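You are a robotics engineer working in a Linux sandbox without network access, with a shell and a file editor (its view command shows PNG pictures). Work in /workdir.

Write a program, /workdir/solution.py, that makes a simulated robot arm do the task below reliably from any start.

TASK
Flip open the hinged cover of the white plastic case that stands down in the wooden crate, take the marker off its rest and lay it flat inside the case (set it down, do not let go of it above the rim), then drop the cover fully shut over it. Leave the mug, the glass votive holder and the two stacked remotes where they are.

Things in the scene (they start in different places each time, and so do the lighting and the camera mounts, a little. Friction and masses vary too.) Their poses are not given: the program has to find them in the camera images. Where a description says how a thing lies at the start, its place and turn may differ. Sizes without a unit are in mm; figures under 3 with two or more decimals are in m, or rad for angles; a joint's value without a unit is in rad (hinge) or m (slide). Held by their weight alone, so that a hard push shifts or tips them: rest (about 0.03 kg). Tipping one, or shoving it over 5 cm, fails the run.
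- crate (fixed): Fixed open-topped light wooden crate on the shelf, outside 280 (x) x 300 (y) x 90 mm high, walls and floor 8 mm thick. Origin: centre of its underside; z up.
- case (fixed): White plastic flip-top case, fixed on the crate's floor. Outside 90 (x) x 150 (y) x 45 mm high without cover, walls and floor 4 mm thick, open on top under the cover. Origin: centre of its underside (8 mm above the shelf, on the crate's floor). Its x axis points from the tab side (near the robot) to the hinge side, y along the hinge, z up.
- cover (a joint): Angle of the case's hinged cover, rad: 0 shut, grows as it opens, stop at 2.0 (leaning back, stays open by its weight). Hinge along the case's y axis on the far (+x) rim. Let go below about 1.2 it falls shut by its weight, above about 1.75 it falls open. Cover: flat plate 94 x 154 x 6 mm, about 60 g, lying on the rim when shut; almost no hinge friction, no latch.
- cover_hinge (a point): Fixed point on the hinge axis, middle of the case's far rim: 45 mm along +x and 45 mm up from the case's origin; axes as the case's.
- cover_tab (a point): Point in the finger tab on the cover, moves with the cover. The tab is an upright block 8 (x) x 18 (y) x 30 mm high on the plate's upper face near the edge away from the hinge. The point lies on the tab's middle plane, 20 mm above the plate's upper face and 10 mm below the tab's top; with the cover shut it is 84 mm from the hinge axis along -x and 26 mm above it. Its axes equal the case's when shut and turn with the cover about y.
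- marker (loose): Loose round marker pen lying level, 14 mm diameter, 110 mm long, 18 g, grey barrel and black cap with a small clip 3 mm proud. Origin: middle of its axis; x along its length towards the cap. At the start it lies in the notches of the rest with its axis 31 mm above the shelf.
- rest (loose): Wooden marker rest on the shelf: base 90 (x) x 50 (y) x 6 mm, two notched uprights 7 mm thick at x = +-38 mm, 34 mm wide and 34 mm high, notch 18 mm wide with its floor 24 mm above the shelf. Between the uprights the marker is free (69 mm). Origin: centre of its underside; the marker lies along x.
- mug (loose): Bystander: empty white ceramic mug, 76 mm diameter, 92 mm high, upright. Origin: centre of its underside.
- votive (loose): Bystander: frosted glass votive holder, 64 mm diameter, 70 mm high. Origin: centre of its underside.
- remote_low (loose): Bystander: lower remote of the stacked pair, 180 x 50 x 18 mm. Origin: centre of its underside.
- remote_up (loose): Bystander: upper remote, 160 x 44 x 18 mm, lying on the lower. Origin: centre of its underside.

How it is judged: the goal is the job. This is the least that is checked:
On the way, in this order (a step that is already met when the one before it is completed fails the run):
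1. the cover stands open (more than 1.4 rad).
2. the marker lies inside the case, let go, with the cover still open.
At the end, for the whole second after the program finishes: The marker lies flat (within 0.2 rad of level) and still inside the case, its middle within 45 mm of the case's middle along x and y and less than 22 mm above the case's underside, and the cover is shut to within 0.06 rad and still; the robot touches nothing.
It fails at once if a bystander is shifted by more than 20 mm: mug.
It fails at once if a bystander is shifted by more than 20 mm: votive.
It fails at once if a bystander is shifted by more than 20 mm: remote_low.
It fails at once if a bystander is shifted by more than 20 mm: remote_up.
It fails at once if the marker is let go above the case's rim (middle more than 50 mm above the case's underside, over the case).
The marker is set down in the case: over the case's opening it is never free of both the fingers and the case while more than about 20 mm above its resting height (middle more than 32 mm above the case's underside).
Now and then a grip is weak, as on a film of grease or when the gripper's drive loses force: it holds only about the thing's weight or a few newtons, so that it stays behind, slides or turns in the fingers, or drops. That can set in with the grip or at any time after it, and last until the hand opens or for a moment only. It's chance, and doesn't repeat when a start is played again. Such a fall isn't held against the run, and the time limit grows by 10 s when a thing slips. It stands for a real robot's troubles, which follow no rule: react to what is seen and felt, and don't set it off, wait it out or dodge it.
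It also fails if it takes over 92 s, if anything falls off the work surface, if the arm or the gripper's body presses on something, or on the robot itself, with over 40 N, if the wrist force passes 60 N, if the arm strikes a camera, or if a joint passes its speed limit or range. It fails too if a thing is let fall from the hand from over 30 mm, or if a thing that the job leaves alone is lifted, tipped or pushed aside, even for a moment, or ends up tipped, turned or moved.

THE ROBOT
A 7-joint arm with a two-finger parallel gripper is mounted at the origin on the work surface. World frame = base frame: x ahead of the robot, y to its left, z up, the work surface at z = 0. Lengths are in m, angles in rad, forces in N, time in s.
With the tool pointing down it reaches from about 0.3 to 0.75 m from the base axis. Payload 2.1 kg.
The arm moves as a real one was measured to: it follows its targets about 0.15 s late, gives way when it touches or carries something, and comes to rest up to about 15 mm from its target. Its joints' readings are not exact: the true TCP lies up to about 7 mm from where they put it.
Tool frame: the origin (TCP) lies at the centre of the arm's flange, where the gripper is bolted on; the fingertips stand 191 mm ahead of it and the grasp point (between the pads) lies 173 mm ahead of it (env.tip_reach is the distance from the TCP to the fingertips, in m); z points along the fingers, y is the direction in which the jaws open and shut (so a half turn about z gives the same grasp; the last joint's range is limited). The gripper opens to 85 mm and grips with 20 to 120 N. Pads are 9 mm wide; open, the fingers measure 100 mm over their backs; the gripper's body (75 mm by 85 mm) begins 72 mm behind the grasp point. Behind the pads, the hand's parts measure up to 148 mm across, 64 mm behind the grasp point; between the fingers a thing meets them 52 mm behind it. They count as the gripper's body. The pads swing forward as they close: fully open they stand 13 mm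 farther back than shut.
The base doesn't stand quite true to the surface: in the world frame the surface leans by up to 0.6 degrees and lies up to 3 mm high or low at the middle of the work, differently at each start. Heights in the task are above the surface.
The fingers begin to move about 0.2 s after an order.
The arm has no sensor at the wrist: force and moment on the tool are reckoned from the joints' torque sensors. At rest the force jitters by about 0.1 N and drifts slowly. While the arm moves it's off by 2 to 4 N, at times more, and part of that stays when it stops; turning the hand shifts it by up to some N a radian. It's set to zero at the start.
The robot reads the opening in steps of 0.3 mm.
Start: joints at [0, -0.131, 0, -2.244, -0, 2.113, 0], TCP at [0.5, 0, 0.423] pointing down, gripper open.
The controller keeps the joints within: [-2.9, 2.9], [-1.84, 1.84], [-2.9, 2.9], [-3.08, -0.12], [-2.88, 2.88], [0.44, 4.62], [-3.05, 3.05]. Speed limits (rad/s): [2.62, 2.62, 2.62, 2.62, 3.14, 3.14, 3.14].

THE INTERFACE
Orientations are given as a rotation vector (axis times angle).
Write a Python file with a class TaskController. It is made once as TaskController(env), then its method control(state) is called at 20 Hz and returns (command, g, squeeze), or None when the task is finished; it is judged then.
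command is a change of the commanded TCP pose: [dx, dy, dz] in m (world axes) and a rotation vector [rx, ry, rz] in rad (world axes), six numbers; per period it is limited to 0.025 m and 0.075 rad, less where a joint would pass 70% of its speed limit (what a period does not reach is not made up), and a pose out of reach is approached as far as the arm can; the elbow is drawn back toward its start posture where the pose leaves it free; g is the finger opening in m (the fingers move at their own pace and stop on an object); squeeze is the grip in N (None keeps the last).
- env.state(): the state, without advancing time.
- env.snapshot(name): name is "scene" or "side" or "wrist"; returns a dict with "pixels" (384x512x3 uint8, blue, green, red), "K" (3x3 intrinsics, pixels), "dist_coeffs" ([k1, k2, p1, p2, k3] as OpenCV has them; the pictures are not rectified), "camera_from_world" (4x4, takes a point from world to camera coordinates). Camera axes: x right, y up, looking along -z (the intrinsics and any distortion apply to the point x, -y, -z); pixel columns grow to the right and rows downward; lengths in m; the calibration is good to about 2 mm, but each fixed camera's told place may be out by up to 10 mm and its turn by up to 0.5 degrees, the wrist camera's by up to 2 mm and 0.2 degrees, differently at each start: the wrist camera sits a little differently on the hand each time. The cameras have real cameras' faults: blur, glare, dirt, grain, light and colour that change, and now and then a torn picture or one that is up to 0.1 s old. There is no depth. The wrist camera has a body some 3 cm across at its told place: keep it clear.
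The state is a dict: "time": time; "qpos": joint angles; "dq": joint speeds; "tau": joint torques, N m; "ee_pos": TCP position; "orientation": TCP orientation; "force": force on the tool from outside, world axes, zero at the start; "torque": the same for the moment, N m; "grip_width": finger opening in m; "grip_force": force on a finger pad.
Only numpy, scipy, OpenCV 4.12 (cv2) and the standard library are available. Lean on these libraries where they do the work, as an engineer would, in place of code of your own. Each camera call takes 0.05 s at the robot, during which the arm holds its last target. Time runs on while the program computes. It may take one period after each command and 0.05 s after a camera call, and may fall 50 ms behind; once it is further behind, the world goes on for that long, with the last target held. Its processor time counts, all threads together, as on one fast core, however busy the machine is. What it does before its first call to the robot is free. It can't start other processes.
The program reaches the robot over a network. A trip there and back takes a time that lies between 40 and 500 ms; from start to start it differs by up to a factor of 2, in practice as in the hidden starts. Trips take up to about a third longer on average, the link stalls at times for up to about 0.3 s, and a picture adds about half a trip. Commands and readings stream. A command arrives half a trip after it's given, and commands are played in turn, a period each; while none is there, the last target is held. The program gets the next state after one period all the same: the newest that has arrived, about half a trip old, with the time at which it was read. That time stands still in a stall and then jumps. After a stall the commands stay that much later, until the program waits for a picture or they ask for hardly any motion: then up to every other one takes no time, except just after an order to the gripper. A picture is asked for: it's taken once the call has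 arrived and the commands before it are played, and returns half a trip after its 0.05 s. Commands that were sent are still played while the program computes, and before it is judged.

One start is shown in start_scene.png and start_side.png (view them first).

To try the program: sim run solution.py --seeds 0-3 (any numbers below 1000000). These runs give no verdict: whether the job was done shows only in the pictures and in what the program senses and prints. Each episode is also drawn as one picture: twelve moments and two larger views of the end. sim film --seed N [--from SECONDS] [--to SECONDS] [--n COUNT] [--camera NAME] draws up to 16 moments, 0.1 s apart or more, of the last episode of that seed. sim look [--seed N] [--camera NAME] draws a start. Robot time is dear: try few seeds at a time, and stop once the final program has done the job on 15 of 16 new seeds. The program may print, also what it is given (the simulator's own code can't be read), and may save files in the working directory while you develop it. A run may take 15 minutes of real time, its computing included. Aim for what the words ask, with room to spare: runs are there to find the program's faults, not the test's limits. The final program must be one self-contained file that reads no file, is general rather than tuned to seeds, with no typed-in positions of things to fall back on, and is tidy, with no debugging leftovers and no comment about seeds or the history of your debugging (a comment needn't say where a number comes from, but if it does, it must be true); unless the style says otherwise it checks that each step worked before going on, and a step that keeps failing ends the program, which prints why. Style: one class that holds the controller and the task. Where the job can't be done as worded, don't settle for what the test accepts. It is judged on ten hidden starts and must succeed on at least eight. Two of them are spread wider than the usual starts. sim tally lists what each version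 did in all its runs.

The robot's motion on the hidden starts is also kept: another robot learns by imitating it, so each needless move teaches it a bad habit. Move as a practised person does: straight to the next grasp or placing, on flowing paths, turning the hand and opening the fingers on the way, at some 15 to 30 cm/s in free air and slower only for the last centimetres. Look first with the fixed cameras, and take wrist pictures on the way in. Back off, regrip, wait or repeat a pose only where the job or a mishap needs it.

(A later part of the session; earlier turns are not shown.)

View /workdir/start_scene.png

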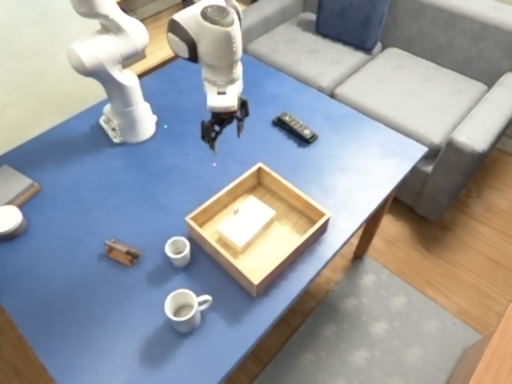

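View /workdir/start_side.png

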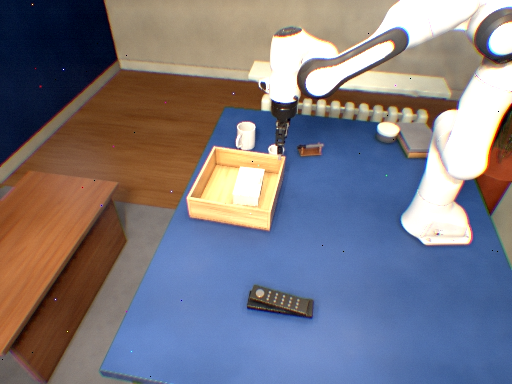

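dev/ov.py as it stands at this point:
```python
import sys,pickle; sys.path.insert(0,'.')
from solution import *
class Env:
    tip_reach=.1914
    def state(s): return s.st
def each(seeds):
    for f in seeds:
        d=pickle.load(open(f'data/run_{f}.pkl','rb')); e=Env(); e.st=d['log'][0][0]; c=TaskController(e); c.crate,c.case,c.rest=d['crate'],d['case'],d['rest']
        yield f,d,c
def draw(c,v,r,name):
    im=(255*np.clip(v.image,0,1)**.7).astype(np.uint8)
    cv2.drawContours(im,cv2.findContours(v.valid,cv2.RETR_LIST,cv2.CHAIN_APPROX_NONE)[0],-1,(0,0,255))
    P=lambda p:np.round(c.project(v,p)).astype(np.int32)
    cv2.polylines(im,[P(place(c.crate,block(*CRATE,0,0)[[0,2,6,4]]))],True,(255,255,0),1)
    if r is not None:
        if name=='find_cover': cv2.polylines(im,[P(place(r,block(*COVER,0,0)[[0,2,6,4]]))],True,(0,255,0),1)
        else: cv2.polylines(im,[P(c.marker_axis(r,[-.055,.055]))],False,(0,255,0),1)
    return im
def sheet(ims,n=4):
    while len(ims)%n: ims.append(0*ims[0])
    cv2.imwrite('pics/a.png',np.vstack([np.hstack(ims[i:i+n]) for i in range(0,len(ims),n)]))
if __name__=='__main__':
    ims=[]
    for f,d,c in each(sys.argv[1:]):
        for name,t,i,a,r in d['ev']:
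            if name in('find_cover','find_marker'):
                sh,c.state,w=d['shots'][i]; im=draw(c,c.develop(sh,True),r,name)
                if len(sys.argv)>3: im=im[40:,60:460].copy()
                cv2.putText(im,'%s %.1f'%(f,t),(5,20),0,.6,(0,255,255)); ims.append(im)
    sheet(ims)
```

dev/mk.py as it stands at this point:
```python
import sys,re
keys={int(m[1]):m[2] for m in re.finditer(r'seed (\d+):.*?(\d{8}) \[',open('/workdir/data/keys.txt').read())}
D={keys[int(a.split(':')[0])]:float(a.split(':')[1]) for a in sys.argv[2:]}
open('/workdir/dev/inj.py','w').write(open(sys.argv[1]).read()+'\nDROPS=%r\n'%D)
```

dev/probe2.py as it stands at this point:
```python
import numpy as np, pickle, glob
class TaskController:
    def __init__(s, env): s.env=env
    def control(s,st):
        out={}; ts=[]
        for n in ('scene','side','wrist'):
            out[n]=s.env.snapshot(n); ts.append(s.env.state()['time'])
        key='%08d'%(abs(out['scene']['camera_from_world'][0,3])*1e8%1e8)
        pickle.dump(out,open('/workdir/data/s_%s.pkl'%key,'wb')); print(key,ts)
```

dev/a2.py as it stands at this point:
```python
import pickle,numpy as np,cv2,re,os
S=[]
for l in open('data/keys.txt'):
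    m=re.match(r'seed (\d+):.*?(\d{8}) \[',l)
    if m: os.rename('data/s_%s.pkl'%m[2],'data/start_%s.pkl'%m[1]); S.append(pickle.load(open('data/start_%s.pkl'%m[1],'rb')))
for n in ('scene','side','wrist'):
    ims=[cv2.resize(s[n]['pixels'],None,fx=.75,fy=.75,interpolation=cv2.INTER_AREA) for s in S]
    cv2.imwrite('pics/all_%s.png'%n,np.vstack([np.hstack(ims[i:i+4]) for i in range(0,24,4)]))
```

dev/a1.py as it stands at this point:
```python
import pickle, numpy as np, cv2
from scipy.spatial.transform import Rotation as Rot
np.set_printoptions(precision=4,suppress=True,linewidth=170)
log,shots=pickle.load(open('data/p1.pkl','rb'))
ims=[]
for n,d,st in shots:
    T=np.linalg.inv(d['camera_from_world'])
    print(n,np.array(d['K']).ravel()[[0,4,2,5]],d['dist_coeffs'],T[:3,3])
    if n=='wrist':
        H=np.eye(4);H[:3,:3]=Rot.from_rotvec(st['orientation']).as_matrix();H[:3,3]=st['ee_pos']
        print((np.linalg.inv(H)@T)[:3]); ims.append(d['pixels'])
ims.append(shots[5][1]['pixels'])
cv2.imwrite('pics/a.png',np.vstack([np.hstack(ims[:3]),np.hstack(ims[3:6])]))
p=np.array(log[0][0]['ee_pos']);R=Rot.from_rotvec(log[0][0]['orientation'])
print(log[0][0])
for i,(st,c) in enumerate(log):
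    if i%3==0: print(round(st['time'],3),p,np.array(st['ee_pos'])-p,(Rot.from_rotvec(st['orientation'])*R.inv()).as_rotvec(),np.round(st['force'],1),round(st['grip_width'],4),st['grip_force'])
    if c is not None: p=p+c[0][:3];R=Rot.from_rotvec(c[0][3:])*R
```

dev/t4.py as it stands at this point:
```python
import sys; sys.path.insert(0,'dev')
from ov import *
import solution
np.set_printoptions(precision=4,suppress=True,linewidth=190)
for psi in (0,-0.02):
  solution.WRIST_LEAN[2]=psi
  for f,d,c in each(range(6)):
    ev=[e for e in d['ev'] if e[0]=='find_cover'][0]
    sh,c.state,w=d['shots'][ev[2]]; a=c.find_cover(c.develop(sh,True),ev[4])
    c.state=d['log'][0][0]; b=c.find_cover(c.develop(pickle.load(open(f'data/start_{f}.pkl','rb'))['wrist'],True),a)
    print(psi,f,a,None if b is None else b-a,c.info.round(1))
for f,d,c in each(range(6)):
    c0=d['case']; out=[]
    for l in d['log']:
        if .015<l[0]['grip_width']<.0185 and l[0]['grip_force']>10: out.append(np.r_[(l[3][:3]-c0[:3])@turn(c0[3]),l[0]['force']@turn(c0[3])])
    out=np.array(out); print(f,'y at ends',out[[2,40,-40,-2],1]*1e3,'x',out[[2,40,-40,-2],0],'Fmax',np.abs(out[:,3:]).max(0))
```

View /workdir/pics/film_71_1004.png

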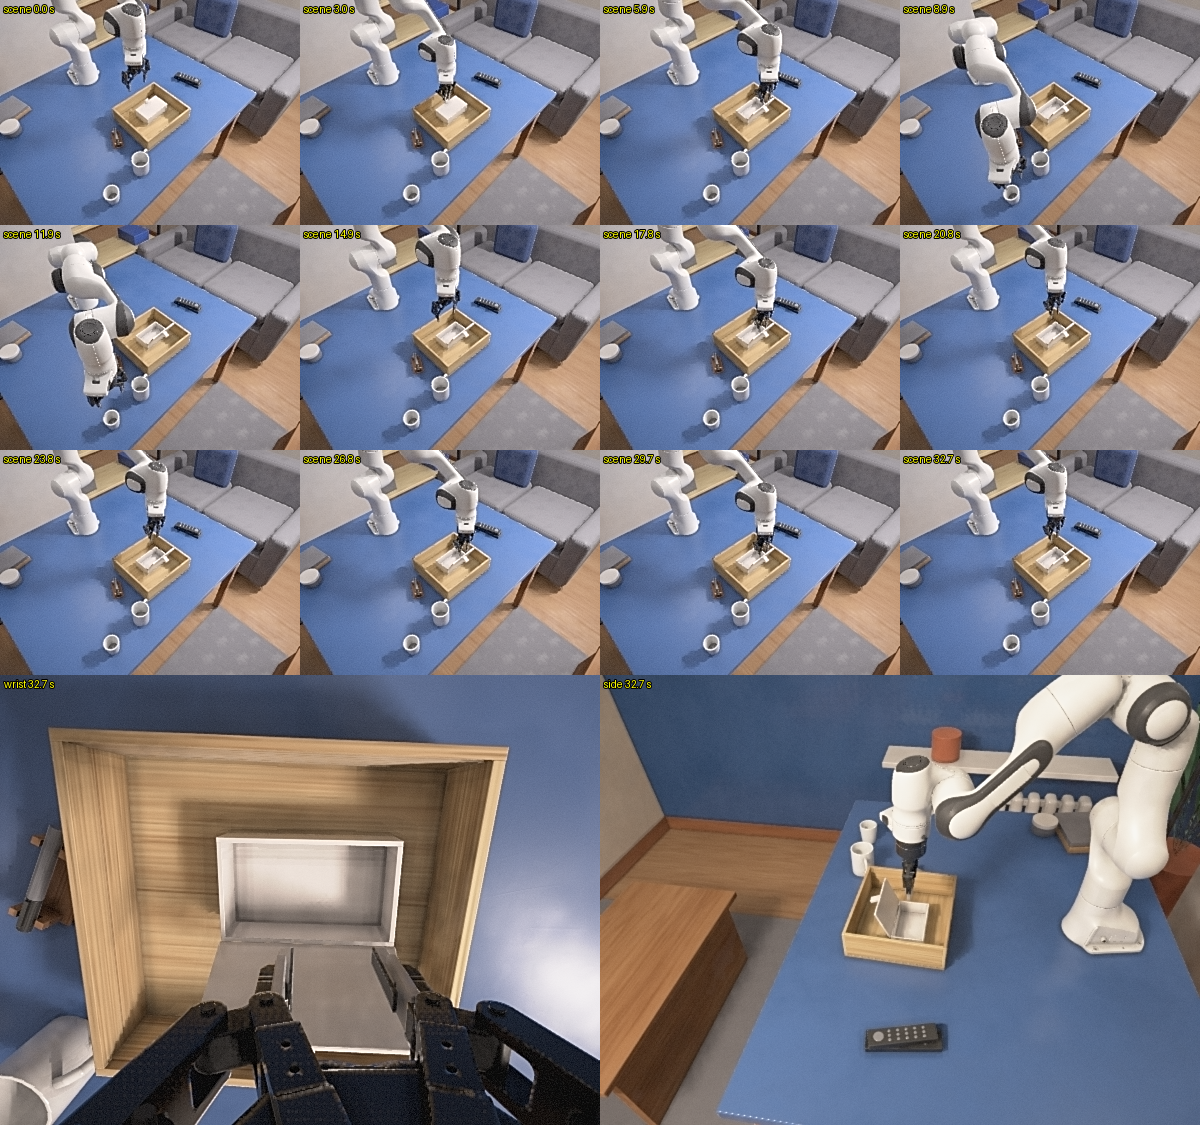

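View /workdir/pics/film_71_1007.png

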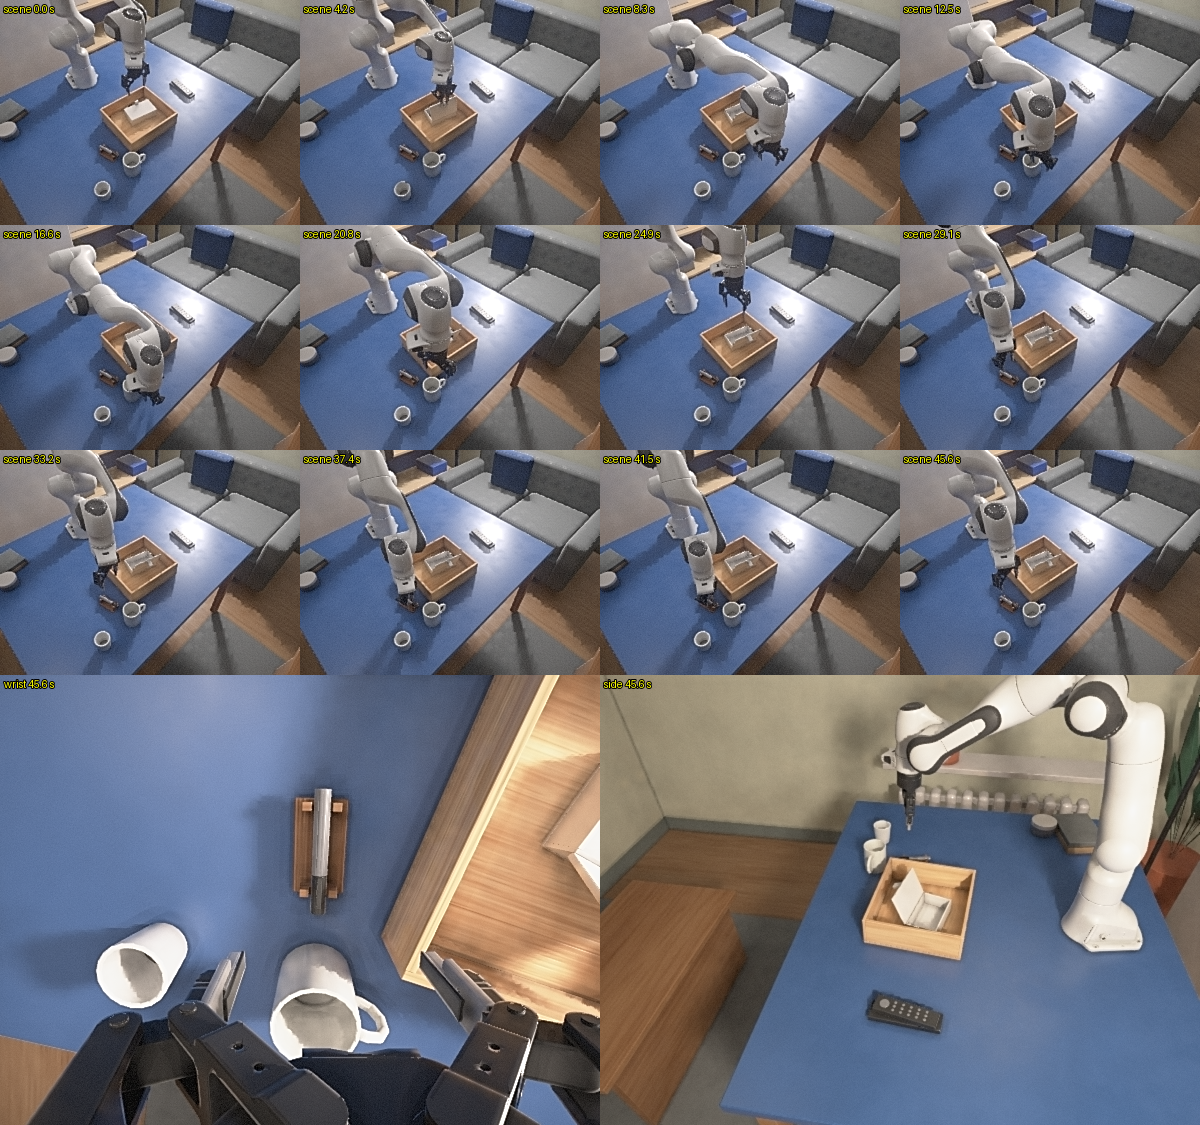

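```bash
cd /workdir; sim run dev/probe2.py --seeds 1000-1007,24-79 | grep -v -e peaks -e printed -e drawn | paste - - > data/keys2.txt; cat data/keys2.txt >> data/keys.txt
python3 - <<'E'
import re,os
for m in re.finditer(r'seed (\d+):.*?(\d{8}) \[',open('data/keys2.txt').read()): os.rename('data/s_%s.pkl'%m[2],'data/start_%s.pkl'%m[1])
E
cat > dev/sv.py <<'E'
import sys,glob,re; sys.path.insert(0,'dev')
from ov import *
from multiprocessing import Pool
np.set_printoptions(precision=3,suppress=True,linewidth=200)
st0=pickle.load(open('data/p1.pkl','rb'))[0][0][0]
class E2:
    tip_reach=.1914
    def __init__(s,d): s.d=d
    def state(s): return st0
    def snapshot(s,n): return s.d[n]
def job(f):
    c=TaskController(E2(pickle.load(open(f'data/start_{f}.pkl','rb')))); sc=[]; o=c.scan
    def spy(*a): r=o(*a); sc.append(r[0]); return r
    c.scan=spy; ok=c.survey(); v=c.look('scene'); im=(255*np.clip(v.image,0,1)).astype(np.uint8)
    for p,h in((c.crate,CRATE),(c.case,COVER),(c.marker,(.055,.02))):
        cv2.polylines(im,[np.round(c.project(v,place(p,block(*h,0,0)[[0,2,6,4]]))).astype(np.int32)],True,(0,255,0),1)
    im=cv2.resize(im[100:,60:400],None,fx=.55,fy=.55,interpolation=cv2.INTER_AREA); cv2.putText(im,'%d %.2f'%(f,sc[-1]),(2,150),0,.45,(0,255,255))
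    return im,(f,ok,np.array(sc),c.crate,c.case,c.marker)
if __name__=='__main__':
    F=sorted(int(re.findall(r'\d+',p)[0]) for p in glob.glob('data/start_*.pkl'))
    with Pool(4) as P: R=P.map(job,F)
    sheet([r[0] for r in R],10); pickle.dump([r[1] for r in R],open('data/sv.pkl','wb'))
    print('not ok',[r[1][0] for r in R if not r[1][1]]); S=np.array([r[1][2][[1,2,-1]] for r in R]); print('min',S.min(0),np.sort(S[:,2])[:12])
    for k in(3,4,5): A=np.array([r[1][k][[0,1,3]] for r in R]); print(A.min(0),A.max(0))
E
OMP_NUM_THREADS=1 python3 dev/sv.py
```

View /workdir/pics/a.png

```text
not ok []
min [0.27  0.446 0.35 ] [0.35  0.417 0.44  0.463 0.518 0.547 0.55  0.56  0.564 0.565 0.573 0.595]
[ 0.42  -0.05  -0.155] [0.663 0.234 0.155]
[ 0.402 -0.054 -0.44 ] [0.629 0.253 0.36 ]
[ 0.299 -0.389 -1.27 ] [ 0.891 -0.1    1.23 ]
```

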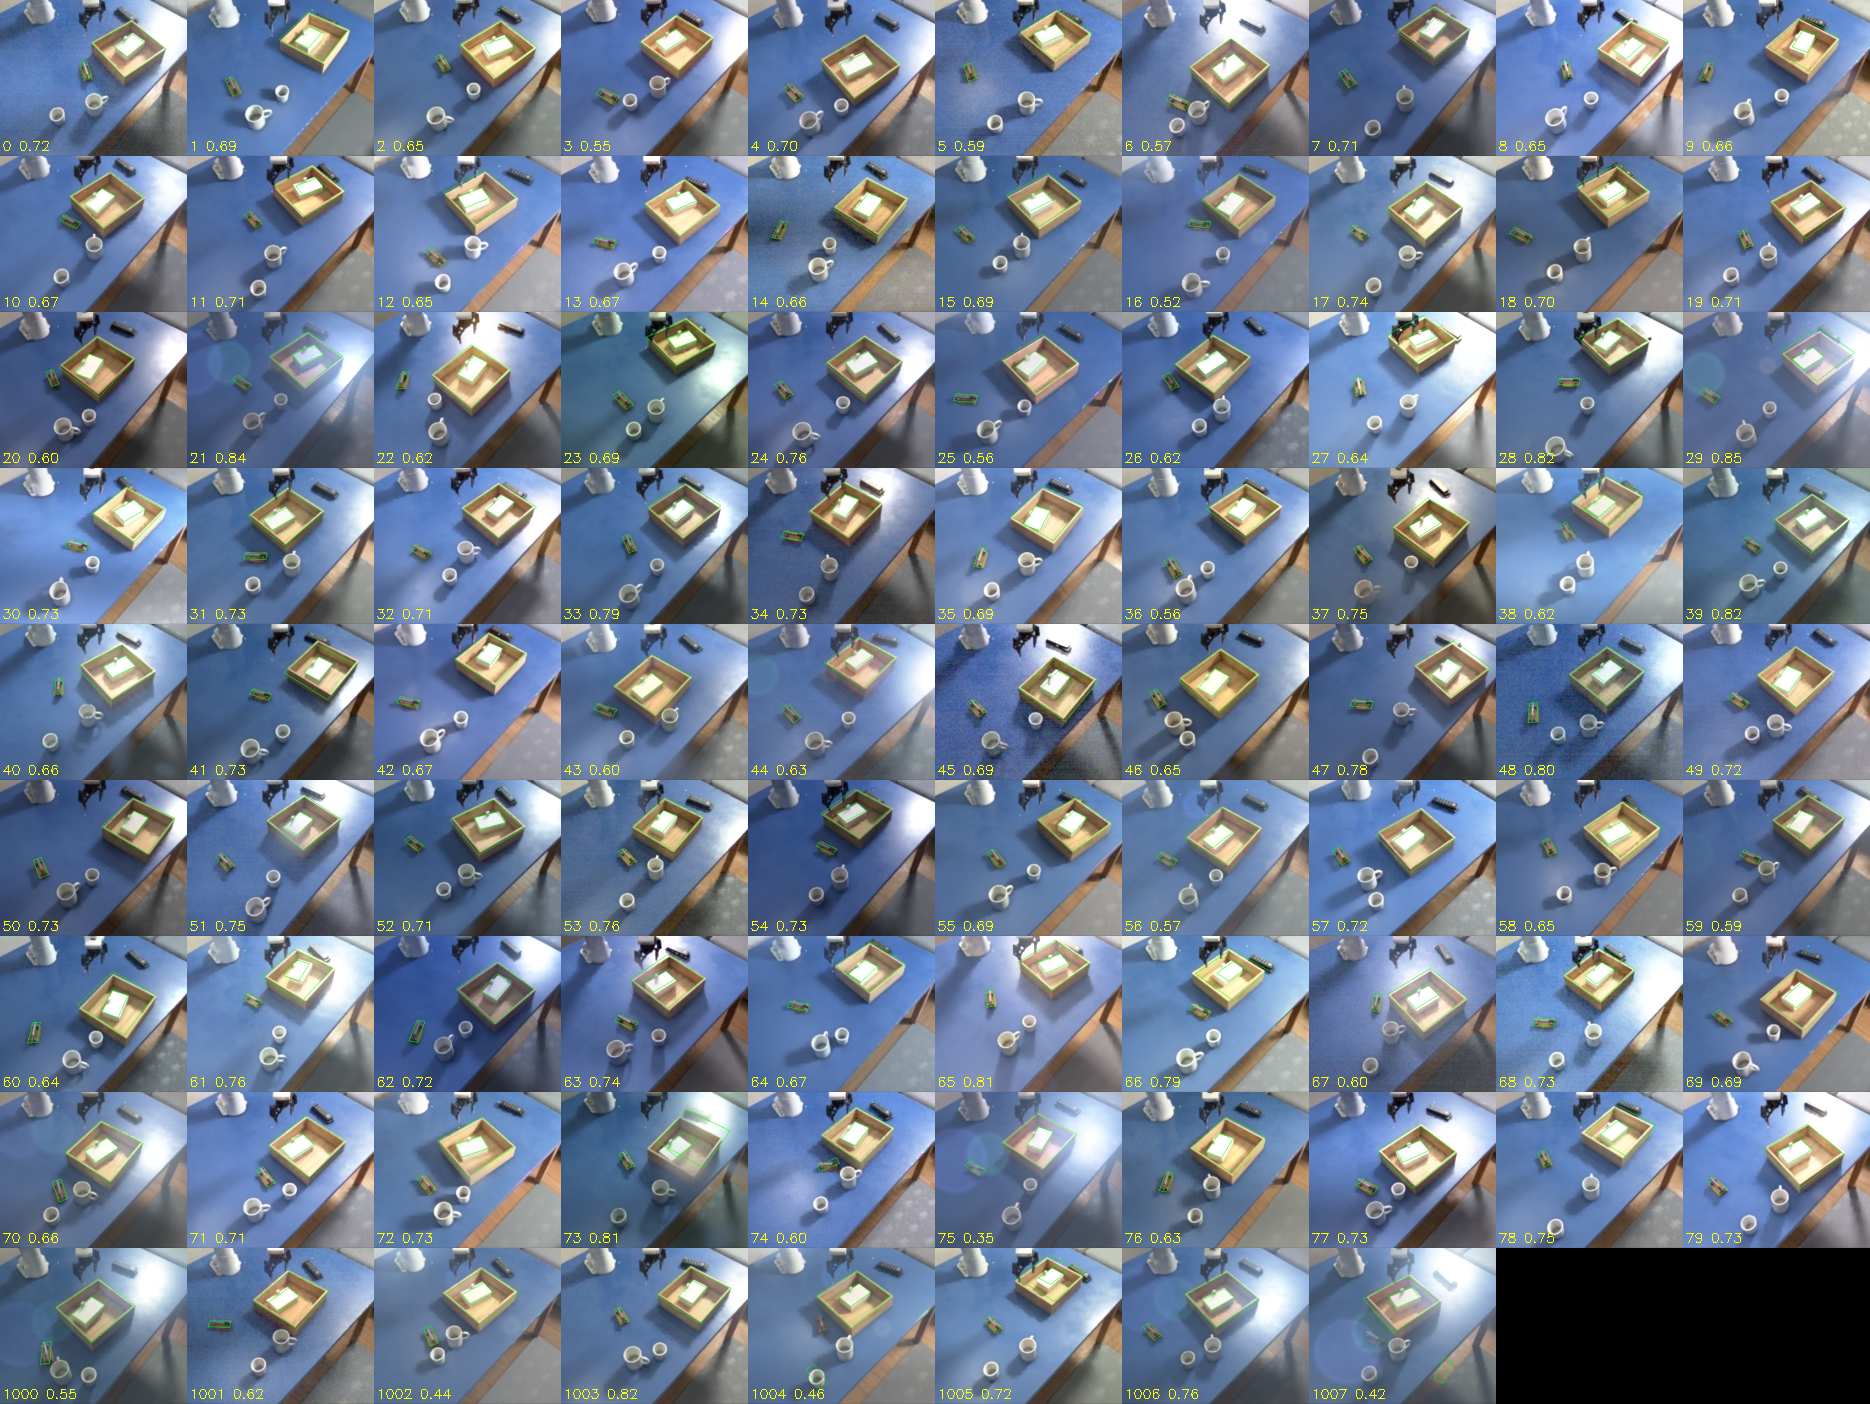

